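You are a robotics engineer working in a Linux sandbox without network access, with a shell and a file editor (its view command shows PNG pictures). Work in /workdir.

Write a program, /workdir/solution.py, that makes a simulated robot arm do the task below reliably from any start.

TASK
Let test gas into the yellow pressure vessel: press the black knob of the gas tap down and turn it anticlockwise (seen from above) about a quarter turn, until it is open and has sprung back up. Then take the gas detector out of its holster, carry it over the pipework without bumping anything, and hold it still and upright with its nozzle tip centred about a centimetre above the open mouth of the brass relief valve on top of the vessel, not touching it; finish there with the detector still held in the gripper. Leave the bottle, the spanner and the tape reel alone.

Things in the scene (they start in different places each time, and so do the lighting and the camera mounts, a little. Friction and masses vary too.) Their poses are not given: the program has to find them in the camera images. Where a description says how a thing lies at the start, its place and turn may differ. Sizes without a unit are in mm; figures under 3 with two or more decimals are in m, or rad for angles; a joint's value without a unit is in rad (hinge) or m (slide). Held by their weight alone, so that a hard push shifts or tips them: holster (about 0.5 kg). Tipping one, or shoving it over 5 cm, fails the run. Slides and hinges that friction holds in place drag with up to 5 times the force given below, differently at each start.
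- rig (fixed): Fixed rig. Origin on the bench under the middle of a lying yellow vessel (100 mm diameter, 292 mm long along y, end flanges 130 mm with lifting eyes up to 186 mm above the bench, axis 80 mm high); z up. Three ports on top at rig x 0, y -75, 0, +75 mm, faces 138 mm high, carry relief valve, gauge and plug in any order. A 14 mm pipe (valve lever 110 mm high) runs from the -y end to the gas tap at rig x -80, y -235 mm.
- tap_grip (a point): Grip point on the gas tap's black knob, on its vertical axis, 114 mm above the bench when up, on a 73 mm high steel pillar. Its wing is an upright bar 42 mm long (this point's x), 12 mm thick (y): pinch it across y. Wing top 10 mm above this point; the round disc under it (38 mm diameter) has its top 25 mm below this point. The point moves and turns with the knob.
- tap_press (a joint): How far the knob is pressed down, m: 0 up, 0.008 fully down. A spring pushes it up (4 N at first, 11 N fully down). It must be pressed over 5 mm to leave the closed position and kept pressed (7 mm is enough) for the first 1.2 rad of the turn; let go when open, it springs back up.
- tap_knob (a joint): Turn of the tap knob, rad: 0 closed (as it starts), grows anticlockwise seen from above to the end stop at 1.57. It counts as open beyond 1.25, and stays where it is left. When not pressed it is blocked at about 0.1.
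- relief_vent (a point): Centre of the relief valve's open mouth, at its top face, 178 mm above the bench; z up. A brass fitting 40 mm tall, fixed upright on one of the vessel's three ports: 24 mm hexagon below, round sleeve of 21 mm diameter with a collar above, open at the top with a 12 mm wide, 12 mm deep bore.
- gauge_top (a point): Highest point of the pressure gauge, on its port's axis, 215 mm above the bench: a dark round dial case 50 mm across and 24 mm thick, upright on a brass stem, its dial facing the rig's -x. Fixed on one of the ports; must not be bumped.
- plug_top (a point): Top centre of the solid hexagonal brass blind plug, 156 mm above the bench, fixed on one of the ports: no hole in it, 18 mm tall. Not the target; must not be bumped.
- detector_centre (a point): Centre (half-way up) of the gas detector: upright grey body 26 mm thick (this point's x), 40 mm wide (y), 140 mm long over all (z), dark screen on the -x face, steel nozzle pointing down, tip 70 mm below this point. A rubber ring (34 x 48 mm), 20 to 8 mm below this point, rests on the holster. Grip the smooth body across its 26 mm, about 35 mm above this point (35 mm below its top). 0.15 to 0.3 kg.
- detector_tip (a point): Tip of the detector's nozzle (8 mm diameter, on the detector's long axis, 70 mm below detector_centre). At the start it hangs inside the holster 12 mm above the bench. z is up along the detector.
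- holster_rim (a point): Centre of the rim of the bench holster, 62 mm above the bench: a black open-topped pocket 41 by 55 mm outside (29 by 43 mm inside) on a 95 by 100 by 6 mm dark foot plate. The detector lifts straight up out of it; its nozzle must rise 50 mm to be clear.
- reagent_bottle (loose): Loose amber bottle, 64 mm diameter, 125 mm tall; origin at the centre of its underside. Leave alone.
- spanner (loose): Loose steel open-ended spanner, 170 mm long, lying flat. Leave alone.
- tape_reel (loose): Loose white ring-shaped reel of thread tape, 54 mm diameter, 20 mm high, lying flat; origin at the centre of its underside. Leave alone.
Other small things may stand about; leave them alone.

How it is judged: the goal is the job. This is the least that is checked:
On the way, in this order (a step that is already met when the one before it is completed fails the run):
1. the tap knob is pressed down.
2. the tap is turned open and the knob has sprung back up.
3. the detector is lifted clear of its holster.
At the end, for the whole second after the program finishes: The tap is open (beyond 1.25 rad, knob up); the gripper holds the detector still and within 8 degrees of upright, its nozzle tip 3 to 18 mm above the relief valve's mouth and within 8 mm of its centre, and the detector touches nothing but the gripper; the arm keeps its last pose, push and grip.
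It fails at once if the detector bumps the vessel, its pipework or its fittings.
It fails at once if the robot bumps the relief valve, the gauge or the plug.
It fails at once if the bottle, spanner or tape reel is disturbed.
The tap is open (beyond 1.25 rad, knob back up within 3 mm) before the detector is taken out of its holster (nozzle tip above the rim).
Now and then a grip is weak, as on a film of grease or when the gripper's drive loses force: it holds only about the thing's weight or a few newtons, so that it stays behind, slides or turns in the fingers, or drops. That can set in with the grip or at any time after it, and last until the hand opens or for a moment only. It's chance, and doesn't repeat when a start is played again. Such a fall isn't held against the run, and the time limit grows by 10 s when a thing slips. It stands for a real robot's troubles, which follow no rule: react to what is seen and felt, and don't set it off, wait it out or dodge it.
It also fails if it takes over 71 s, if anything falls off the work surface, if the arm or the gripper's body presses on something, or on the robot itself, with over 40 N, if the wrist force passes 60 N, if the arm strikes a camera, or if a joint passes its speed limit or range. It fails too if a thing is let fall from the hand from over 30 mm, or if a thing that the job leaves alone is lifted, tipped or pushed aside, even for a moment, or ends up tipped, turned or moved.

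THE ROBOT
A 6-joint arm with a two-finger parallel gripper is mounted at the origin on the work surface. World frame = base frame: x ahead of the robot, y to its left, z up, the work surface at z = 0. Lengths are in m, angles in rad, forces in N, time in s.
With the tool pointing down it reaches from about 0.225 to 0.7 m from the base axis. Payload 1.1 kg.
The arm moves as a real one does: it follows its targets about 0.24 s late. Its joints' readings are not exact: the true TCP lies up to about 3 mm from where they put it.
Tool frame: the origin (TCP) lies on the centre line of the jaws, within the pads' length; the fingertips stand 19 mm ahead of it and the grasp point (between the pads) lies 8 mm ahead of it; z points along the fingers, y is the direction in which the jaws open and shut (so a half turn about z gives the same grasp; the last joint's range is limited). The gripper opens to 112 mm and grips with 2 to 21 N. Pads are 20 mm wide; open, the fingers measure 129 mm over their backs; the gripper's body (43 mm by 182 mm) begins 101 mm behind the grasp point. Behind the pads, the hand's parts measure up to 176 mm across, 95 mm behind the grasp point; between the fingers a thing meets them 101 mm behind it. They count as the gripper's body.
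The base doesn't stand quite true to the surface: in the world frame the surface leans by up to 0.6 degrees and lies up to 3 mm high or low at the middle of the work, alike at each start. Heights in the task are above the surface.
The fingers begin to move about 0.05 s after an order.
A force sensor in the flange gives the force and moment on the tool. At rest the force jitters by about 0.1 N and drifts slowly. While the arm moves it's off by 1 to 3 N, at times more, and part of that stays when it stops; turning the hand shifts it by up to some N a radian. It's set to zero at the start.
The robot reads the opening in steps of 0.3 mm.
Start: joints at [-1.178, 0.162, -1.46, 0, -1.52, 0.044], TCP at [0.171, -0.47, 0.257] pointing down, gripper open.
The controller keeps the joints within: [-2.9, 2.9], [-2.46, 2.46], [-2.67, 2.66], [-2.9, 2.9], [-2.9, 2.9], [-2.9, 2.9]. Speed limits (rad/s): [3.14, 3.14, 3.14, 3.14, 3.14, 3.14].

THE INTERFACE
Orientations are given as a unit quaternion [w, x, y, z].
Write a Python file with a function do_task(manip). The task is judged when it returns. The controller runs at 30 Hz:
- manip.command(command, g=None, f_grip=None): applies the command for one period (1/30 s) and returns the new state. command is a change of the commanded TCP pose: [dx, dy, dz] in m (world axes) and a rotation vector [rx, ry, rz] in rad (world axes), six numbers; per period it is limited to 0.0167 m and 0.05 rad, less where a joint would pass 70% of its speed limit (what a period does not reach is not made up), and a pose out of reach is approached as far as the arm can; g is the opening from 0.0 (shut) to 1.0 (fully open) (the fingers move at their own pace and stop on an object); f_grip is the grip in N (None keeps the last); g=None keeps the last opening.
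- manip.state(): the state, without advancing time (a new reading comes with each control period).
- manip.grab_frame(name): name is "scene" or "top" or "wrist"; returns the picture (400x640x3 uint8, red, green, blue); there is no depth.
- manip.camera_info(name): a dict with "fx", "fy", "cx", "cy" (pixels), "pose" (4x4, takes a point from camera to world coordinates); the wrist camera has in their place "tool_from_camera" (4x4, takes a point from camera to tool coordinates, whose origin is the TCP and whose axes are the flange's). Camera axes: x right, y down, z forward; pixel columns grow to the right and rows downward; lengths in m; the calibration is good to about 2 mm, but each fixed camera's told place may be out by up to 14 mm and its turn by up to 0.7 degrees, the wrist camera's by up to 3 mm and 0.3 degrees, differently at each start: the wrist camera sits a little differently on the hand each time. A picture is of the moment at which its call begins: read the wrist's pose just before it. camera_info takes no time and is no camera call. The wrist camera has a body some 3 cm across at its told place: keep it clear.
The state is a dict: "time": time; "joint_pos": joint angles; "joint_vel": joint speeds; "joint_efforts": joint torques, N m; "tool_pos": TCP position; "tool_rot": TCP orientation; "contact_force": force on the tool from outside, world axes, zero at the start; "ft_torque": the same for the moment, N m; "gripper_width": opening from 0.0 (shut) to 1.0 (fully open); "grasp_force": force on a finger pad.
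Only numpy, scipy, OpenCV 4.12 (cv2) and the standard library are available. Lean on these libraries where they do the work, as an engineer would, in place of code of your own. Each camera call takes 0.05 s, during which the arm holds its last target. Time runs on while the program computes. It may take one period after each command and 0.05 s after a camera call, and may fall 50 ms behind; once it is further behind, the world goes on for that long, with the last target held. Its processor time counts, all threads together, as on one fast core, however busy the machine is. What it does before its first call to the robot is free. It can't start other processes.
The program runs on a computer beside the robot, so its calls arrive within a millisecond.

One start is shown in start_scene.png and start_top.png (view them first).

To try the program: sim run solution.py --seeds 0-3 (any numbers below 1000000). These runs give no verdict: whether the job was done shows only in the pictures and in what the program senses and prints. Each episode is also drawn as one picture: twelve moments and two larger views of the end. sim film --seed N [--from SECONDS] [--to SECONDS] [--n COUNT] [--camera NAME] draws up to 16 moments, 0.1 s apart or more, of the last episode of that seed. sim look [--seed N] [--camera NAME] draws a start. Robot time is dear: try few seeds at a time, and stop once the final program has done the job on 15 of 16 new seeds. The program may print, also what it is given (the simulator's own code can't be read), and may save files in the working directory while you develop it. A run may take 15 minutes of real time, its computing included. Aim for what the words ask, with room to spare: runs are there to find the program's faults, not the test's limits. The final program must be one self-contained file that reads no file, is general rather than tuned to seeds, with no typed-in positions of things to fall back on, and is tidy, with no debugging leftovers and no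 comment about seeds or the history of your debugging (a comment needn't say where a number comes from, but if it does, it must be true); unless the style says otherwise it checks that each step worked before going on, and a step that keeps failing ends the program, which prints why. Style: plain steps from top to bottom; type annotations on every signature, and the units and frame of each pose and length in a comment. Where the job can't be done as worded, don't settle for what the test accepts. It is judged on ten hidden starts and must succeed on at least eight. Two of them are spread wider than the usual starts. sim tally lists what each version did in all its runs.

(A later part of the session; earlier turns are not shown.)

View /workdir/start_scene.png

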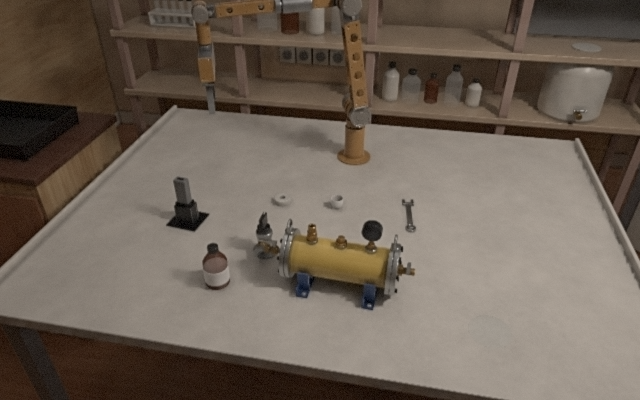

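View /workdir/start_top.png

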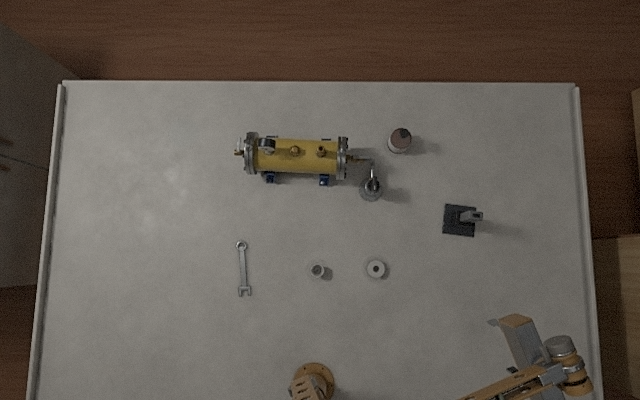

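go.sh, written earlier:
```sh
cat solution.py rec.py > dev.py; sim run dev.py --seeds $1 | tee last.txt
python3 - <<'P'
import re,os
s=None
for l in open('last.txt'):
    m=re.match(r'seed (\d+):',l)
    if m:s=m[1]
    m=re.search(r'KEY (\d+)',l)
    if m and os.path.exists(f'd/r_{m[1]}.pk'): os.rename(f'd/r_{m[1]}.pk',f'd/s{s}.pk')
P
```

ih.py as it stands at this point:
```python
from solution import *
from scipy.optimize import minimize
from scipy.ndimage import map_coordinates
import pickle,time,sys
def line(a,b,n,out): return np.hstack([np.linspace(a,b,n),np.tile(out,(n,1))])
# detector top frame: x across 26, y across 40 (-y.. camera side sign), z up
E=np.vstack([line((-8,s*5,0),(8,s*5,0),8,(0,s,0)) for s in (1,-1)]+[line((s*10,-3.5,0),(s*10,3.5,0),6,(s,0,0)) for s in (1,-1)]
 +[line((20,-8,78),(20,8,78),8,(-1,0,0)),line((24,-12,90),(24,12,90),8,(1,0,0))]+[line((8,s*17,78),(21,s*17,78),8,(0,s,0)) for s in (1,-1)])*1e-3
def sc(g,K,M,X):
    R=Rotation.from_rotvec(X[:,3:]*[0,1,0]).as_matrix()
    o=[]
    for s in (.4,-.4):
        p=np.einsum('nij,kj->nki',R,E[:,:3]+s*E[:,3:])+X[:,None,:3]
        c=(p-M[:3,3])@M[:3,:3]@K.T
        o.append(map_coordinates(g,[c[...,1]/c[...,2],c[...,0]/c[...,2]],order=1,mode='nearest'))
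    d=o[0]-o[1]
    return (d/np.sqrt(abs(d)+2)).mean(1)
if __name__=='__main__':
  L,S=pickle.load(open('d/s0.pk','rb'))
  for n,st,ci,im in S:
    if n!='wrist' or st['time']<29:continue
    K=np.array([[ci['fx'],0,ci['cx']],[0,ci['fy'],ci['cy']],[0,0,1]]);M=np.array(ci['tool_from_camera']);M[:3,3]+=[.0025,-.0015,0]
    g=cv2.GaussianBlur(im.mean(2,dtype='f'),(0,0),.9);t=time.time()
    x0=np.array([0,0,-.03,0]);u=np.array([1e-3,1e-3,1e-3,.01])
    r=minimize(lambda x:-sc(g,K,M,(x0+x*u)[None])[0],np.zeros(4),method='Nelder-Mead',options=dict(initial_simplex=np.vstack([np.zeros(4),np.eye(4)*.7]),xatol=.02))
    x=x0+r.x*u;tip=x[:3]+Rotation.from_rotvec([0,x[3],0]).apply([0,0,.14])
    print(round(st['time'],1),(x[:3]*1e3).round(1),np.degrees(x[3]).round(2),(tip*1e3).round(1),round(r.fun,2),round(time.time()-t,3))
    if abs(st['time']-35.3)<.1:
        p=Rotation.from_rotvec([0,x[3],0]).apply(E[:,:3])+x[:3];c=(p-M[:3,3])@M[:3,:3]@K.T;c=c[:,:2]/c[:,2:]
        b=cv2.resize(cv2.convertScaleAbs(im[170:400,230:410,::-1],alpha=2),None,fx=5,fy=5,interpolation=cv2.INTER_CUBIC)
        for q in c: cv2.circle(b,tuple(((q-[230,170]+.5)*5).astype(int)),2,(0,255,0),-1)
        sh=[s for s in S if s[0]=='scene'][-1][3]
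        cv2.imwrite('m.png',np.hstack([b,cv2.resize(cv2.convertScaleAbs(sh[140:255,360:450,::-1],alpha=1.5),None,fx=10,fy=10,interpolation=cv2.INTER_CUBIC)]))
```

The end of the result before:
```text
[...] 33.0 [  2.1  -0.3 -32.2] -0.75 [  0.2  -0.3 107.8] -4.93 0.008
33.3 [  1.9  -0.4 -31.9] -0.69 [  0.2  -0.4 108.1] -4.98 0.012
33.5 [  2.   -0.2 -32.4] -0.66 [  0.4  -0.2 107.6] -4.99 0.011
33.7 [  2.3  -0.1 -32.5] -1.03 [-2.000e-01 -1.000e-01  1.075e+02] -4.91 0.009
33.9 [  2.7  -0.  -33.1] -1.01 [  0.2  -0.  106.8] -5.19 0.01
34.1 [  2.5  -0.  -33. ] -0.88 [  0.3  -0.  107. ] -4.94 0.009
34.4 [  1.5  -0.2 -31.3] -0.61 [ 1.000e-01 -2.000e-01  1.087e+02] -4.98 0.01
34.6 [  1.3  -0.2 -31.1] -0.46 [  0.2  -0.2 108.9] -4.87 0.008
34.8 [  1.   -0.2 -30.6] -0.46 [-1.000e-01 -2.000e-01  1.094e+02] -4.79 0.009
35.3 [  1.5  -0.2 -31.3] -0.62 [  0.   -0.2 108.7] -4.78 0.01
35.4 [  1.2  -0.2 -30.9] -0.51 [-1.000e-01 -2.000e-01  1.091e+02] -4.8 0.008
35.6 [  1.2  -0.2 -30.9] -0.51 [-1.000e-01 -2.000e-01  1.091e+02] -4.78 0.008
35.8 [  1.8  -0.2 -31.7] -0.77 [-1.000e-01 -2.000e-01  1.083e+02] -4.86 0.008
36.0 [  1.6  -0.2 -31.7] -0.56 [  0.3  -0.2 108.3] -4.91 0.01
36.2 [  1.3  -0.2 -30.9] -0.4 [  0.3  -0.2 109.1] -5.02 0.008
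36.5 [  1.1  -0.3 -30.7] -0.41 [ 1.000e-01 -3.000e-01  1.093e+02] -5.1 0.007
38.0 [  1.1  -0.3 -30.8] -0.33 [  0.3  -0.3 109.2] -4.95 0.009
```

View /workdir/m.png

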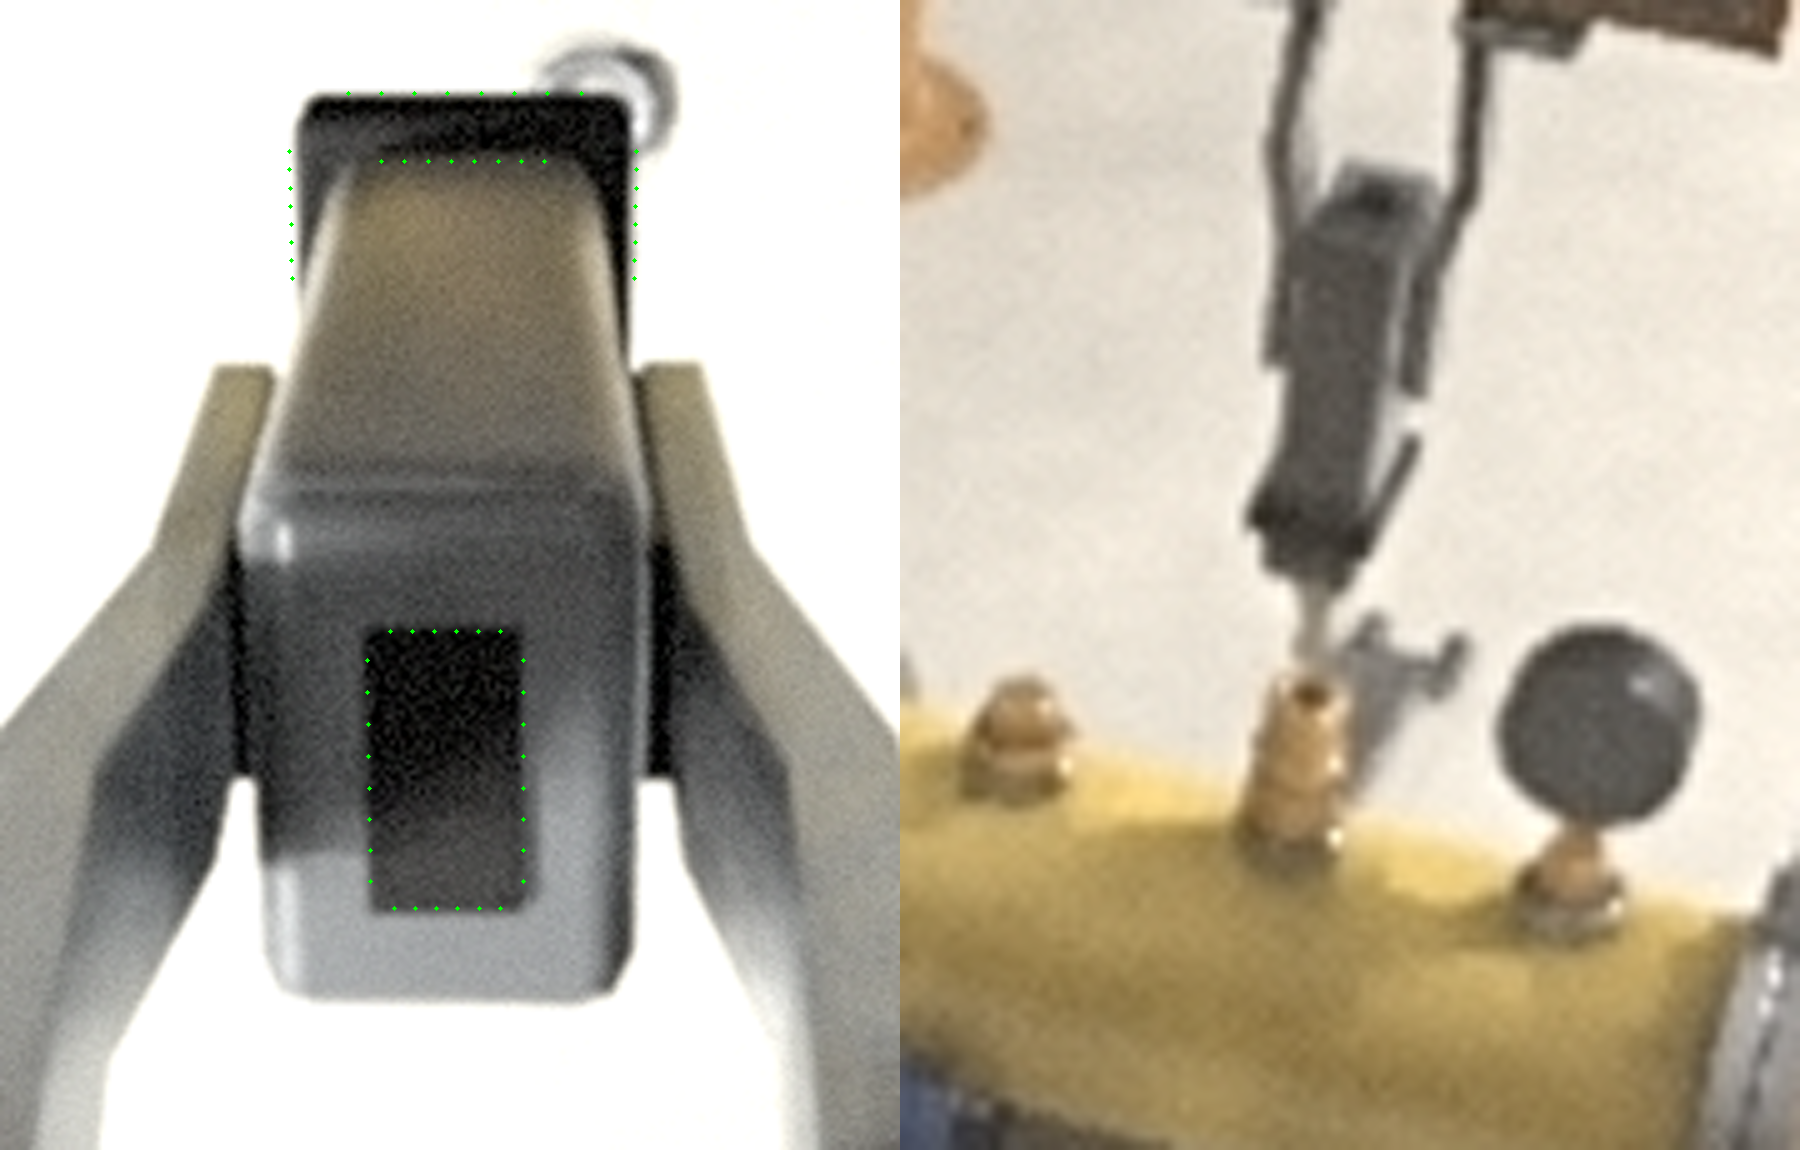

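```bash
cd /workdir; cat > solution.py <<'E'
"""Open the gas tap, then hold the gas detector's nozzle over the vessel's relief valve.

Units are m, rad, N and s. Points and poses are in the world frame unless a comment names
another frame. A yaw is a turn about world z, anticlockwise seen from above.
"""
from dataclasses import dataclass, replace
from typing import Any, Callable

import cv2
import numpy as np
from scipy.ndimage import map_coordinates
from scipy.optimize import least_squares, minimize
from scipy.spatial.transform import Rotation

cv2.setNumThreads(1)
Array = np.ndarray
UP = np.array([0.0, 0.0, 1.0])

# The robot.
RATE = 30.0            # Hz
FULL_OPENING = 0.112   # m between the pads
FULL_GRIP = 21.0       # N
FINGERTIP = 0.019      # m ahead of the TCP, along tool z
GRASP = 0.008          # m ahead of the TCP, along tool z
HAND_LENGTH = 0.270    # m from the wrist centre to the TCP
SHOULDER = 0.169 * UP  # m, world
ARM_REACH = 0.812      # m from shoulder to wrist centre, the elbow still a little bent

# The things. Heights are in m above the bench.
KNOB_IN_RIG = np.array([-0.080, -0.235, 0.124])  # m, rig frame: top centre of the knob's wing
PORTS = (-0.075, 0.0, 0.075)                     # m, along rig y
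VENT_HEIGHT = 0.178
DETECTOR_HEIGHT = 0.152                          # its top, while it is in the holster
DETECTOR_LENGTH = 0.140                          # m from top to nozzle tip
DETECTOR_THICKNESS = 0.026                       # m

# The plan.
KNOB_TURN = 1.52       # rad from closed, just short of the end stop
KNOB_OPEN = 1.35       # rad from closed: the least turn accepted as open
GRIP_DEPTH = 0.038     # m from the detector's top down to the grasp point
CARRY_HEIGHT = 0.255   # m, nozzle tip above the bench: 40 mm over the gauge
NOZZLE_GAP = 0.0105    # m, nozzle tip above the valve's mouth
TRIES = 4


class StepFailed(Exception):
    """A step cannot be done; the message says why."""


class GripLost(Exception):
    """The detector is no longer between the fingers."""


# ---------------------------------------------------------------- geometry

def turn(yaw: float) -> Rotation:
    return Rotation.from_rotvec(yaw * UP)


def down(yaw: float, tilt: float = 0.0) -> Rotation:
    """Hand orientation with tool x at `yaw` that holds upright a thing tilted by `tilt` about tool y."""
    return turn(yaw) * Rotation.from_euler("XY", [np.pi, -tilt])


def wrap(angle: float, period: float = 2 * np.pi) -> float:
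    return (angle + period / 2) % period - period / 2


def bearing(vector: Array) -> float:
    return float(np.arctan2(vector[1], vector[0]))


def at_height(point: Array, height: float) -> Array:
    return np.array([point[0], point[1], height])


def frame(pos: Array, rot: Rotation) -> Array:
    """4x4 pose matrix."""
    pose = np.eye(4)
    pose[:3, :3], pose[:3, 3] = rot.as_matrix(), pos
    return pose


def hand_yaw(pos: Array, rot: Rotation) -> float:
    """Yaw of the hand, on the branch that the last joint can reach with the TCP at `pos`."""
    return bearing(pos) + wrap(bearing(rot.apply([0.0, 1.0, 0.0])) + np.pi / 2 - bearing(pos))


def reachable(pos: Array, rot: Rotation) -> bool:
    return bool(np.linalg.norm(pos - rot.apply(HAND_LENGTH * UP) - SHOULDER) < ARM_REACH)


# ---------------------------------------------------------------- the arm

@dataclass
class Shot:
    image: Array  # RGB
    lens: Array   # 3x3 camera matrix, pixels
    pose: Array   # 4x4, camera to world
    tool: Array   # 4x4, tool to world

    def grey(self) -> Array:
        """Mean of red and green, in which brass is bright."""
        return self.image[..., :2].mean(axis=2, dtype=np.float32)

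    def in_tool_frame(self) -> "Shot":
        """The same picture, with the tool frame standing in for the world."""
        return replace(self, pose=np.linalg.inv(self.tool) @ self.pose, tool=np.eye(4))


class Arm:
    """Smooth moves between TCP poses, and pictures with their camera poses."""

    def __init__(self, manip: Any) -> None:
        self.manip = manip
        self.pos, self.rot = self.measured()  # the commanded TCP pose
        self.mount_error = np.zeros(3)        # m, tool frame: true minus told wrist camera place

    def measured(self) -> tuple[Array, Rotation]:
        state = self.manip.state()
        return np.array(state["tool_pos"]), Rotation.from_quat(np.roll(state["tool_rot"], -1))

    def force_up(self) -> float:
        return float(self.manip.state()["contact_force"][2])

    def opening(self) -> float:
        """Gap between the pads, m."""
        return self.manip.state()["gripper_width"] * FULL_OPENING

    def step(self, pos: Array, rot: Rotation) -> None:
        self.manip.command(np.r_[pos - self.pos, (rot * self.rot.inv()).as_rotvec()])
        self.pos, self.rot = np.array(pos), rot

    def wait(self, seconds: float) -> None:
        for _ in range(round(seconds * RATE)):
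            self.step(self.pos, self.rot)

    def set_jaws(self, opening: float, seconds: float = 0.0) -> None:
        """Order a gap (m) between the pads and give the fingers `seconds` to get there."""
        self.manip.command(np.zeros(6), opening / FULL_OPENING, FULL_GRIP)
        self.wait(seconds)

    def pinch(self, thickness: float) -> bool:
        """Shut the jaws; tell whether they grip firmly on something `thickness` m thick."""
        self.set_jaws(0.0, 0.65)
        firm = self.manip.state()["grasp_force"] > 0.6 * FULL_GRIP
        return firm and abs(self.opening() - thickness) < 0.003

    def move(self, pos: Array, rot: Rotation, speed: float = 0.35,
             stop: Callable[[], bool] | None = None) -> bool:
        """Send the TCP along a line at up to `speed` m/s. False if `stop` cut the move short."""
        start, yaw0, yaw1 = self.pos, hand_yaw(self.pos, self.rot), hand_yaw(pos, rot)
        lean0 = turn(-yaw0) * self.rot
        lean = (turn(-yaw1) * rot * lean0.inv()).as_rotvec()
        swing = np.hypot(yaw1 - yaw0, np.linalg.norm(lean))
        seconds = 1.5 * max(np.linalg.norm(pos - start) / speed, swing / 1.3, 0.3)
        for u in np.linspace(0, 1, int(seconds * RATE) + 2)[1:]:
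            u = u * u * (3 - 2 * u)
            self.step(start + u * (pos - start),
                      turn(yaw0 + u * (yaw1 - yaw0)) * Rotation.from_rotvec(u * lean) * lean0)
            if stop is not None and stop():
                return False
        return True

    def settle(self) -> None:
        """In free space: let the arm catch up, and make up any motion the controller left out."""
        pos, rot = self.pos, self.rot
        for _ in range(TRIES):
            self.wait(0.5)
            now, now_rot = self.measured()
            if np.linalg.norm(now - pos) < 0.003 and (now_rot * rot.inv()).magnitude() < 0.015:
                return
            self.pos, self.rot = now, now_rot
            self.move(pos, rot, speed=0.1)
        raise StepFailed(f"the arm does not get to {np.round(pos, 3)}")

    def lower(self, pos: Array, speed: float, limit: float = 6.0) -> bool:
        """Move down to `pos`; on meeting over `limit` N, stay where the hand is and return False."""
        rest = self.force_up()

        def blocked() -> bool:
            return self.force_up() - rest > limit

        if self.move(pos, self.rot, speed, blocked) and self.move(pos, self.rot, speed, blocked):
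            return True
        self.move(at_height(self.pos, self.measured()[0][2]), self.rot)
        return False

    def shoot(self, name: str = "wrist") -> Shot:
        info, tool = self.manip.camera_info(name), frame(*self.measured())
        image = self.manip.grab_frame(name)
        if name == "wrist":
            pose = tool @ frame(self.mount_error, turn(0.0)) @ info["tool_from_camera"]
        else:
            pose = np.array(info["pose"])
        lens = np.array([[info["fx"], 0, info["cx"]], [0, info["fy"], info["cy"]], [0, 0, 1]])
        return Shot(image, lens, pose, tool)

    def look(self, point: Array, yaw: float, height: float, back: float, side: float = 0.0) -> Shot:
        """Wrist picture with the TCP at `height`, `back` m behind and `side` m left of `point`."""
        self.move(at_height(point, height) + turn(yaw).apply([-back, side, 0.0]), down(yaw))
        self.settle()
        return self.shoot()


# ---------------------------------------------------------------- finding flat marks in pictures

@dataclass
class Pattern:
    """A light and dark mark on a level face."""
    name: str
    half: tuple[float, float]                # m, half its size along its own x and y
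    light: Callable[[Array, Array], Array]   # whether (x, y), m in its own frame, is light

    def draw(self, pitch: float) -> Array:
        """Template at `pitch` m per pixel, about as blurred as the camera sees it."""
        x, y = np.meshgrid(*(np.arange(-3 * n - 1, 3 * n + 2) * pitch / 3
                             for n in (round(h / pitch) for h in self.half)))
        fine = self.light(x, y).astype(np.float32)
        return cv2.GaussianBlur(fine, (0, 0), max(1.5, 0.0012 / pitch))[1::3, 1::3].copy()


VESSEL = Pattern("vessel", (0.075, 0.155), lambda x, y: (abs(x) < 0.048) & (abs(y) < 0.128))
BORE = Pattern("relief valve's bore", (0.0075, 0.0075), lambda x, y: np.hypot(x, y) > 0.006)
WING = Pattern("white line on the knob", (0.020, 0.004),
               lambda x, y: (abs(x + 0.0138) < 0.006) & (abs(y) < 0.0012))
LABEL = Pattern("dark patch on the detector's top", (0.009, 0.014),
                lambda x, y: (abs(x) > 0.005) | (abs(y) > 0.010))


@dataclass
class Sighting:
    point: Array  # m, in the shot's world frame: the pattern's centre, at the height assumed for it
    yaw: float    # of the pattern's x
    score: float  # correlation, 1 at best
    shot: Shot


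def rectify(shot: Shot, image: Array, plane: Array, half: tuple[int, int], pitch: float) -> Array:
    """`image` laid onto the xy plane of the pose `plane`: +-`half` pixels of `pitch` m each."""
    to_plane = np.array([[pitch, 0, -half[0] * pitch], [0, pitch, -half[1] * pitch], [0, 0, 0], [0, 0, 1]])
    warp = shot.lens @ (np.linalg.inv(shot.pose) @ plane @ to_plane)[:3]
    return cv2.warpPerspective(image, warp, (2 * half[0] + 1, 2 * half[1] + 1),
                               flags=cv2.INTER_LINEAR | cv2.WARP_INVERSE_MAP, borderMode=cv2.BORDER_REPLICATE)


def match(shot: Shot, image: Array, pattern: Pattern, centre: Array, span: float,
          yaws: Array, pitch: float) -> Sighting:
    """Best place for `pattern` within `span` m of `centre`, at its height and one of `yaws`."""
    template, n = pattern.draw(pitch), round(span / pitch)
    half = (template.shape[1] // 2 + n, template.shape[0] // 2 + n)
    sightings = []
    for yaw in yaws:
        patch = rectify(shot, image, frame(centre, turn(yaw)), half, pitch)
        _, score, _, (col, row) = cv2.minMaxLoc(cv2.matchTemplate(patch, template, cv2.TM_CCOEFF_NORMED))
        point = centre + turn(yaw).apply([(col - n) * pitch, (row - n) * pitch, 0.0])
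        sightings.append(Sighting(point, yaw, score, shot))
    return max(sightings, key=lambda s: s.score)


def find(shot: Shot, pattern: Pattern, centre: Array, span: float,
         yaw: float = 0.0, yaw_span: float = 0.0) -> Sighting:
    """Rough, then fine search for `pattern` within `span` m of `centre` and `yaw_span` of `yaw`."""
    grey = shot.grey()
    rough = match(shot, grey, pattern, centre, span, yaw + np.arange(-yaw_span, yaw_span + 1e-6, 0.1), 0.0008)
    fine_yaws = np.linspace(-0.12, 0.12, 17) if yaw_span else np.zeros(1)
    return match(shot, grey, pattern, rough.point, 0.002, rough.yaw + fine_yaws, 0.0002)


def triangulate(sightings: list[Sighting], with_mount: bool = False) -> tuple[Array, Array] | None:
    """The point where the sight lines meet, and the wrist camera's sideways shift (m, tool frame).

    The shift is fitted only `with_mount`, which needs views at different yaws.
    Gives None if a sighting is poor or the lines do not meet.
    """
    def misses(x: Array) -> Array:
        rows = [0.05 * x[3:]]
        for s in sightings:
            ray = s.point - s.shot.pose[:3, 3]
            shift = s.shot.tool[:3, :2] @ x[3:] * with_mount
            rows.append(np.cross(x[:3] - s.point - shift, ray / np.linalg.norm(ray)))
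        return 1e3 * np.concatenate(rows)  # mm

    fit = least_squares(misses, np.r_[sightings[0].point, 0.0, 0.0])
    if (min(s.score for s in sightings) < 0.6 or np.abs(fit.fun).max() > 1.5
            or abs(fit.x[2] - sightings[0].point[2]) > 0.016):
        return None
    return fit.x[:3], np.r_[fit.x[3:], 0.0]


# ---------------------------------------------------------------- finding the things

def survey(top: Shot) -> tuple[Array, float, list[Array]]:
    """From the top camera, roughly: the rig's origin and yaw, and likely places of the detector's top."""
    middle, half, pitch = np.array([0.5, 0.0, 0.02]), (100, 160), 0.004  # a grid over the arm's workspace
    image = cv2.GaussianBlur(top.image.astype(np.float32), (0, 0), 1.0)
    bench = rectify(top, image, frame(middle, turn(0.0)), half, pitch)

    # The vessel is a yellow bar, and the tap is at its right-hand end as seen from the robot.
    _, green, blue = np.moveaxis(image / np.median(bench, axis=(0, 1)), 2, 0)
    yellow = np.clip((green - blue) / (green + 0.3), 0.1, 0.3)
    rough = match(top, yellow, VESSEL, at_height(middle, 0.09), 0.42, np.arange(-1.5, 1.6, 0.15), 0.006)
    vessel = match(top, yellow, VESSEL, rough.point, 0.02, rough.yaw + np.linspace(-0.15, 0.15, 21), 0.002)
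    if vessel.score < 0.55:
        raise StepFailed("the top camera does not show the yellow vessel")
    rig = at_height(vessel.point, 0.0)

    # The holster's foot plate is the darkest patch of its size that is not part of the rig.
    shade = np.log(bench.max(axis=2) + 5)
    dark = cv2.blur(np.minimum(cv2.morphologyEx(shade, cv2.MORPH_BLACKHAT, np.ones((45, 45))), 0.6), (23, 23))
    rows, cols = np.indices(dark.shape).reshape(2, -1)
    places = middle + pitch * np.c_[cols - half[0], rows - half[1], 0 * rows]
    in_rig = turn(-vessel.yaw).apply(places - rig)[:, :2]
    radius = np.linalg.norm(places[:, :2], axis=1)
    dark = dark.ravel() * ((radius > 0.25) & (radius < 0.76) & (places[:, 0] > 0.2))
    dark[(abs(in_rig) < [0.11, 0.24]).all(axis=1)] = 0
    dark[np.linalg.norm(in_rig - KNOB_IN_RIG[:2], axis=1) < 0.06] = 0
    dark[np.linalg.norm(in_rig - [-0.02, -0.24], axis=1) < 0.08] *= 0.7  # pipework and its shadow
    spots = []
    for _ in range(TRIES):
        best = places[dark.argmax()]
        spots.append(at_height(best, DETECTOR_HEIGHT))
        dark[np.linalg.norm(places - best, axis=1) < 0.08] = 0
    return rig, vessel.yaw, spots


def locate_detector(arm: Arm, spots: list[Array]) -> tuple[Array, float]:
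    """Top centre and yaw of the detector. Its views also correct the wrist camera's told place."""
    for spot in spots:
        yaw = bearing(spot) - 1.0
        first = find(arm.look(spot, yaw, 0.255, 0.05), LABEL, spot, 0.05, 0.0, 1.6)
        if first.score < 0.8:
            continue
        views = [first]
        for view_yaw, back in ((yaw, -0.03), (yaw + np.pi / 2, 0.05)):
            views.append(find(arm.look(first.point, view_yaw, 0.21, back), LABEL, first.point, 0.015, first.yaw, 0.1))
        arm.move(at_height(arm.pos, 0.265), arm.rot)
        fix = triangulate(views, with_mount=True)
        if fix is not None:
            top, arm.mount_error = fix
            return top, float(np.mean([view.yaw for view in views]))
    raise StepFailed("the detector was not found")


def locate_vent(arm: Arm, rig: Array, rig_yaw: float) -> tuple[Array, float]:
    """Centre of the relief valve's mouth, and the rig y (m) of its port."""
    shot = arm.look(rig, rig_yaw, 0.265, 0.05)
    ports = [(find(shot, BORE, rig + turn(rig_yaw).apply([0.0, y, VENT_HEIGHT]), 0.03), y) for y in PORTS]
    for first, port in sorted(ports, key=lambda pair: -pair[0].score):
        views = [find(arm.look(first.point, rig_yaw, 0.26, 0.045, side), BORE, first.point, 0.01)
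                 for side in (0.055, -0.055)]
        fix = triangulate([first, *views])
        if fix is not None and max(view.score for view in views) > 0.82:
            return fix[0], port
    raise StepFailed("no port shows the relief valve's open mouth")


def locate_knob(arm: Arm, guess: Array, closed_yaw: float) -> tuple[Array, float]:
    """Top centre and yaw of the knob's wing, from two views at the hand's present yaw."""
    yaw = hand_yaw(arm.pos, arm.rot)
    for side in (0.0, 0.02, -0.02):
        first = find(arm.look(guess, yaw, 0.20, 0.07, side), WING, guess, 0.025, closed_yaw + 0.8, 1.0)
        second = find(arm.look(first.point, yaw, 0.175, -0.01), WING, first.point, 0.008, first.yaw, 0.1)
        fix = triangulate([first, second])
        if fix is not None:
            return fix[0], (first.yaw + second.yaw) / 2
    raise StepFailed("the tap's knob was not found")


# ---------------------------------------------------------------- the tap

def press_knob(arm: Arm) -> bool:
    """Push the gripped knob down until it meets its stop, beyond the spring's 11 N."""
    rest, start = arm.force_up(), arm.measured()[0][2]
    for _ in range(round(3.5 * RATE)):
        arm.step(arm.pos - 0.009 / RATE * UP, arm.rot)
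        force, travel = arm.force_up() - rest, start - arm.measured()[0][2]
        if force > 12.0 and travel > 0.007:
            arm.wait(0.2)
            return True
        if force > 22.0:
            break
    return False


def work_knob(arm: Arm, top: Array, wing_yaw: float, open_yaw: float) -> None:
    """Pinch the wing, press, turn to `open_yaw`, ease off and let go."""
    # The fingertips stop 4 mm above the disc, which takes the push if the pads slide.
    grip = top + (FINGERTIP - 0.031) * UP
    arm.move(at_height(top, 0.165), down(wing_yaw))
    arm.wait(0.2)
    if arm.lower(grip, 0.12) and arm.pinch(0.012):
        if press_knob(arm):
            rest = arm.manip.state()["ft_torque"][2]
            arm.move(arm.pos, down(open_yaw),
                     stop=lambda: abs(arm.manip.state()["ft_torque"][2] - rest) > 1.5 or arm.opening() > 0.02)
            arm.wait(0.4)
        arm.move(grip, arm.rot, speed=0.04)
        arm.wait(0.3)
    arm.set_jaws(0.04, 0.35)
    arm.move(at_height(arm.pos, 0.19), arm.rot, speed=0.25)


def open_tap(arm: Arm, vent: Array, port: float, rig_yaw: float) -> None:
    from_vent = KNOB_IN_RIG - [0.0, port, VENT_HEIGHT]  # m, rig frame
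    guess = vent + turn(rig_yaw).apply(from_vent)
    arm.set_jaws(0.04)
    arm.move(at_height(guess, 0.26) + turn(rig_yaw).apply([-0.07, 0.0, 0.0]), down(rig_yaw))
    top, wing_yaw = locate_knob(arm, guess, rig_yaw)
    up_height = top[2]
    closed_yaw = wrap(bearing(top - vent) - bearing(from_vent))  # the closed wing lies along rig x
    for _ in range(TRIES):
        work_knob(arm, top, closed_yaw if wing_yaw < closed_yaw + 0.08 else wing_yaw, closed_yaw + KNOB_TURN)
        top, wing_yaw = locate_knob(arm, top, closed_yaw)
        turned, sunk = wing_yaw - closed_yaw, up_height - top[2]
        print(f"knob: turned {turned:.2f} rad, {1e3 * sunk:.1f} mm down")
        if turned > KNOB_OPEN and sunk < 0.003:
            arm.move(at_height(arm.pos, 0.26), arm.rot)
            return
    raise StepFailed("the tap does not open and spring back up")


# ---------------------------------------------------------------- the detector in the hand

def edge(start: tuple, end: tuple, count: int, to_light: tuple) -> Array:
    """Points along an edge (given in mm, returned in m), each with a 1 mm step to its light side."""
    return 1e-3 * np.hstack([np.linspace(start, end, count), np.tile(to_light, (count, 1))])


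# What the wrist camera sees of the held detector: the patch on its top and its rubber ring.
# Origin at the top centre, x towards the camera, y across the jaws, z towards the nozzle.
HELD_EDGES = np.vstack(
    [edge((-8, 5 * s, 0), (8, 5 * s, 0), 6, (0, s, 0)) for s in (1, -1)]
    + [edge((10 * s, -3.5, 0), (10 * s, 3.5, 0), 6, (s, 0, 0)) for s in (1, -1)]
    + [edge((8, 16.7 * s, 78), (21, 16.7 * s, 78), 6, (0, s, 0)) for s in (1, -1)]
    + [edge((20, -8, 78), (20, 8, 78), 6, (-1, 0, 0)), edge((24, -12, 90), (24, 12, 90), 8, (1, 0, 0))])


@dataclass
class Hold:
    """How the detector sits in the fingers."""
    top: Array   # m, tool frame: its top centre
    tilt: float  # rad about tool y, from tool z to its long axis

    def tip(self) -> Array:
        """Nozzle tip, m, tool frame."""
        return self.top + DETECTOR_LENGTH * np.array([np.sin(self.tilt), 0.0, np.cos(self.tilt)])

    def hand_pose(self, tip: Array, yaw: float) -> tuple[Array, Rotation]:
        """TCP pose that holds the detector upright with its nozzle tip at `tip`."""
        rot = down(yaw, self.tilt)
        return tip - rot.apply(self.tip()), rot


def edge_contrast(shot: Shot, grey: Array, poses: Array) -> Array:
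    """How well the picture shows HELD_EDGES for each row of `poses`: top (m, tool frame) and tilt."""
    rots = Rotation.from_rotvec(poses[:, 3:] * [0, 1, 0]).as_matrix()
    sides = []
    for step in (0.4, -0.4):
        points = (HELD_EDGES[:, :3] + step * HELD_EDGES[:, 3:]) @ rots.transpose(0, 2, 1) + poses[:, None, :3]
        u, v, w = np.moveaxis((points - shot.pose[:3, 3]) @ (shot.pose[:3, :3] @ shot.lens.T), 2, 0)
        sides.append(map_coordinates(grey, [v / w, u / w], order=1, mode="nearest"))
    contrast = sides[0] - sides[1]
    return (contrast / np.sqrt(abs(contrast) + 2)).mean(axis=1)


def measure_hold(arm: Arm, last: Hold) -> Hold:
    """Fit the detector's pose in the fingers to a wrist picture."""
    if abs(arm.opening() - DETECTOR_THICKNESS) > 0.003:
        raise GripLost
    shot = arm.shoot().in_tool_frame()
    grey, eye = cv2.GaussianBlur(shot.grey(), (0, 0), 0.9), shot.pose[:3, 3]
    label = max((match(shot, grey, LABEL, last.top + slide * UP, 0.025, np.array([np.pi / 2]), 0.0004)
                 for slide in np.arange(-0.006, 0.045, 0.006)), key=lambda s: s.score)
    if label.score < 0.55:
        raise GripLost

    # Try depths along the sight line to the top, and tilts; then refine the best pair.
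    depth, tilt = (a.ravel() for a in np.meshgrid(np.arange(-0.012, 0.0121, 0.001), np.arange(-0.5, 0.5, 0.006)))
    ray = (label.point - eye) / (label.point - eye)[2]
    poses = np.c_[label.point + depth[:, None] * ray, tilt]
    best = poses[edge_contrast(shot, grey, poses).argmax()]
    unit = np.array([0.001, 0.001, 0.001, 0.01])
    fit = minimize(lambda x: -edge_contrast(shot, grey, (best + x * unit)[None])[0], np.zeros(4), method="Nelder-Mead",
                   options={"initial_simplex": np.vstack([np.zeros(4), 0.7 * np.eye(4)]), "xatol": 0.02})
    pose = best + fit.x * unit
    return Hold(pose[:3], pose[3])


class SlipWatch:
    """Called each period of a move: tells whether the detector has shifted in the fingers."""

    def __init__(self, arm: Arm, hold: Hold) -> None:
        self.arm, self.hold, self.periods = arm, hold, 0

    def shifted(self) -> bool:
        shot = self.arm.shoot().in_tool_frame()
        label = match(shot, shot.grey(), LABEL, self.hold.top, 0.006, np.array([np.pi / 2]), 0.0004)
        return label.score < 0.5 or np.linalg.norm(label.point - self.hold.top) > 0.002

    def __call__(self) -> bool:
        self.periods += 1
        return self.arm.opening() < DETECTOR_THICKNESS - 0.003 or (self.periods % 6 == 0 and self.shifted())


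# ---------------------------------------------------------------- taking and carrying the detector

def grip_tilt(vent: Array, yaw: float) -> float:
    """Least slant of the hand on the detector that brings the valve well within the arm's reach."""
    for tilt in np.arange(0.0, -0.3, -0.02):
        if reachable(*planned_hold(tilt).hand_pose(vent + 0.035 * UP, yaw)):
            return float(tilt)
    raise StepFailed("the relief valve is out of reach")


def planned_hold(tilt: float) -> Hold:
    return Hold(GRASP * UP - GRIP_DEPTH * np.array([np.sin(tilt), 0.0, np.cos(tilt)]), tilt)


def grip_yaw(arm: Arm, top: Array, detector_yaw: float) -> float:
    """The nearer of the two hand yaws that grip across the detector and suit the last joint."""
    yaws = [bearing(top) + wrap(detector_yaw + side - bearing(top)) for side in (np.pi / 2, -np.pi / 2)]
    return min((yaw for yaw in yaws if abs(yaw - bearing(top)) < 2.3),
               key=lambda yaw: abs(yaw - hand_yaw(arm.pos, arm.rot)))


def take_detector(arm: Arm, top: Array, yaw: float, tilt: float) -> tuple[Hold, Array]:
    """Grip the detector and draw it out. Gives the hold, and where its tip hung in the holster."""
    for _ in range(TRIES):
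        arm.set_jaws(0.055)
        label = find(arm.look(top, yaw, 0.20, 0.02), LABEL, top, 0.02, yaw + np.pi / 2, 0.2)
        if label.score < 0.7:
            raise StepFailed("the detector is not standing in its holster")
        hold, home = planned_hold(tilt), label.point - DETECTOR_LENGTH * UP
        grip, rot = hold.hand_pose(home, label.yaw - np.pi / 2)
        arm.move(grip + 0.065 * UP, rot)
        if arm.lower(grip, 0.12) and arm.pinch(DETECTOR_THICKNESS):
            watch = SlipWatch(arm, hold)
            if arm.move(grip + 0.02 * UP, rot, 0.06, watch) and arm.move(grip + 0.10 * UP, rot, 0.15, watch):
                return hold, home
            print("the detector slipped while being drawn out; gripping it anew")
            arm.lower(grip, 0.08, limit=4.0)
        arm.set_jaws(0.055, 0.4)
        arm.move(at_height(arm.pos, max(arm.pos[2], 0.20)), arm.rot, speed=0.2)
    raise StepFailed("the detector does not come out of its holster")


def carry(arm: Arm, hold: Hold, route: list[tuple[Array, float, float]]) -> Hold:
    """Take the nozzle tip through `route`: (place, hand yaw, speed in m/s). Makes up for slips."""
    for tip, yaw, speed in route:
        for _ in range(2 * TRIES):
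            if arm.move(*hold.hand_pose(tip, yaw), speed, SlipWatch(arm, hold)):
                break
            arm.wait(0.2)
            hold = measure_hold(arm, hold)
            print(f"the detector slipped: tip now at {np.round(1e3 * hold.tip(), 1)} mm in the tool frame")
        else:
            raise StepFailed("the detector keeps slipping in the fingers")
    return hold


def hold_over_vent(arm: Arm, hold: Hold, home: Array, vent: Array, yaw: float) -> None:
    """Carry the detector over the pipework and bring its nozzle down to the valve."""
    risen = at_height(home * min(1.0, 0.62 / np.linalg.norm(home[:2])), CARRY_HEIGHT)
    before = at_height(vent, CARRY_HEIGHT) + turn(yaw).apply([-0.08, 0.0, 0.0])
    hold = carry(arm, hold, [(risen, hand_yaw(arm.pos, arm.rot), 0.3), (before, yaw, 0.35)])
    arm.settle()
    hold = measure_hold(arm, hold)
    for _ in range(TRIES):
        hold = carry(arm, hold, [(vent + 0.028 * UP, yaw, 0.15), (vent + NOZZLE_GAP * UP, yaw, 0.05)])
        arm.settle()
        hold = measure_hold(arm, hold)
        pos, rot = arm.measured()
        offset = pos + rot.apply(hold.tip()) - vent
        print(f"nozzle tip: {np.round(1e3 * offset, 1)} mm from the valve's mouth")
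        if np.linalg.norm(offset - NOZZLE_GAP * UP) < 0.003:
            return
    raise StepFailed("the nozzle does not stay over the valve")


def do_task(manip: Any) -> None:
    arm = Arm(manip)
    try:
        rig, rig_yaw, spots = survey(arm.shoot("top"))
        top, detector_yaw = locate_detector(arm, spots)
        vent, port = locate_vent(arm, rig, rig_yaw)
        open_tap(arm, vent, port, rig_yaw)
        hold, home = take_detector(arm, top, grip_yaw(arm, top, detector_yaw), grip_tilt(vent, rig_yaw))
        hold_over_vent(arm, hold, home, vent, rig_yaw)
        print("done")
    except GripLost:
        print("stopped: the detector fell")
    except StepFailed as failure:
        print(f"stopped: {failure}")
E
cat >> rec.py <<'E'
_tri=triangulate
def triangulate(s,with_mount=False):
    r=_tri(s,with_mount); print('  tri',[round(x.score,2) for x in s],[round(np.degrees(x.yaw),1) for x in s],None if r is None else ((r[0]*1e3).round(1),(r[1]*1e3).round(1)[:2] if with_mount else '')); return r
_mh=measure_hold
def measure_hold(a,l):
    r=_mh(a,l); print('  hold t=%.1f'%a.manip.state()['time'],(r.top*1e3).round(1),round(np.degrees(r.tilt),1),'tip',(r.tip()*1e3).round(1),'was',(l.tip()*1e3).round(1),round(np.degrees(l.tilt),1)); return r
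np.set_printoptions(suppress=True)
E
bash go.sh 1-4
```

```text
seed 1: ran (40.91 s, 0.11 s of it while the program computed)
  peaks (forces smoothed over 0.04 s; joint_speed as a share of its limit): {'wrist_N': 25.84, 'joint_speed': 0.4}
  printed:
      tri [0.98, 0.98, 0.98] [np.float64(-5.7), np.float64(-4.9), np.float64(-5.7)] (array([ 489.4, -448.9,  150.3]), array([1.7, 1.4]))
      tri [0.94, 0.94, 0.95] [np.float64(0.0), np.float64(0.0), np.float64(0.0)] (array([571.8, 269.4, 176.5]), '')
      tri [0.91, 0.94] [np.float64(14.6), np.float64(14.6)] (array([579. , -51.6, 123.1]), '')
      tri [0.91, 0.96] [np.float64(104.9), np.float64(104.0)] (array([577.2, -51.2, 121. ]), '')
    knob: turned 1.55 rad, 2.1 mm down
      hold t=37.2 [  2.6  -0.  -33.3] -1.0 tip [  0.   -0.  106.7] was [  0.   0. 110.] 0.0
      hold t=39.6 [  2.5  -0.  -33.1] -0.9 tip [  0.4  -0.  106.9] was [  0.   -0.  106.7] -1.0
    nozzle tip: [ 1.  -0.2 10.5] mm from the valve's mouth
    done
    KEY 35252032 t 39.6
seed 2: ran (37.55 s, 0.07 s of it while the program computed)
  peaks (forces smoothed over 0.04 s; joint_speed as a share of its limit): {'wrist_N': 25.42, 'joint_speed': 0.49}
  printed:
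      tri [0.99, 0.99, 0.99] [np.float64(-5.7), np.float64(-5.7), np.float64(-5.7)] (array([ 552.7, -301.6,  149.3]), array([ 2.7, -1.5]))
      tri [0.95, 0.95, 0.96] [np.float64(0.0), np.float64(0.0), np.float64(0.0)] (array([618.4,  77.4, 175. ]), '')
      tri [0.91, 0.96] [np.float64(-11.7), np.float64(-10.9)] (array([ 503.3, -144.1,  121.5]), '')
      tri [0.93, 0.92] [np.float64(77.3), np.float64(78.2)] (array([ 502.5, -143.1,  120.5]), '')
    knob: turned 1.51 rad, 1.1 mm down
      hold t=33.9 [  1.8  -0.6 -32. ] -1.0 tip [ -0.6  -0.6 108. ] was [  0.   0. 110.] 0.0
      hold t=36.2 [  1.7  -0.6 -31.8] -0.8 tip [ -0.2  -0.6 108.2] was [ -0.6  -0.6 108. ] -1.0
    nozzle tip: [ 0.9 -0.5 10.3] mm from the valve's mouth
    done
    KEY 37106577 t 36.2
seed 3: ran (37.78 s, 0.25 s of it while the program computed)
  peaks (forces smoothed over 0.04 s; joint_speed as a share of its limit): {'wrist_N': 26.4, 'joint_speed': 0.43}
  printed:
      tri [0.99, 0.98, 0.99] [np.float64(-20.3), np.float64(-20.3), np.float64(-20.3)] (array([ 559.1, -312.5,  150. ]), array([ 0.7, -0.7]))
      tri [0.93, 0.93, 0.95] [np.float64(0.0), np.float64(0.0), np.float64(0.0)] (array([549.6,  96.4, 176.5]), '')
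      tri [0.92, 0.95] [np.float64(2.0), np.float64(4.6)] (array([485. , -71.4, 124. ]), '')
      tri [0.91, 0.96] [np.float64(91.5), np.float64(92.3)] (array([483.7, -70.7, 122.4]), '')
    knob: turned 1.51 rad, 1.6 mm down
      hold t=34.0 [  1.3  -0.2 -31.9] -0.8 tip [ -0.5  -0.2 108.1] was [  0.   0. 110.] 0.0
      hold t=36.4 [  1.6  -0.  -32.4] -0.5 tip [  0.3  -0.  107.6] was [ -0.5  -0.2 108.1] -0.8
    nozzle tip: [ 1.4 -0.4 10.7] mm from the valve's mouth
    done
    KEY 38315844 t 36.4
seed 4: ran (39.75 s, 0.17 s of it while the program computed)
  peaks (forces smoothed over 0.04 s; joint_speed as a share of its limit): {'wrist_N': 24.66, 'joint_speed': 0.45}
  printed:
      tri [0.99, 0.98, 0.98] [np.float64(-4.0), np.float64(-3.2), np.float64(-4.0)] (array([ 521.3, -477.3,  145.9]), array([ 0.1, -0.7]))
      tri [0.93, 0.94, 0.93] [np.float64(0.0), np.float64(0.0), np.float64(0.0)] (array([689.4, 105.8, 172.9]), '')
      tri [0.91, 0.92] [np.float64(-11.2), np.float64(-11.2)] (array([ 561.3, -189.4,  119.5]), '')
      tri [0.92, 0.93] [np.float64(77.8), np.float64(78.7)] (array([ 560.1, -188.3,  117.8]), '')
    knob: turned 1.52 rad, 1.6 mm down
      hold t=36.0 [  2.4  -0.3 -31.7] -1.9 tip [ -2.3  -0.3 108.3] was [ -2.   0. 110.] -1.1
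      hold t=38.4 [  1.8  -0.2 -30.7] -1.7 tip [ -2.3  -0.2 109.2] was [ -2.3  -0.3 108.3] -1.9
    nozzle tip: [ 0.6 -0.6  9.9] mm from the valve's mouth
    done
    KEY 35521591 t 38.4
seed 1 drawn, picture: /workdir/pics/film_8_1.png
seed 2 drawn, picture: /workdir/pics/film_8_2.png
seed 3 drawn, picture: /workdir/pics/film_8_3.png
seed 4 drawn, picture: /workdir/pics/film_8_4.png
4 run
```

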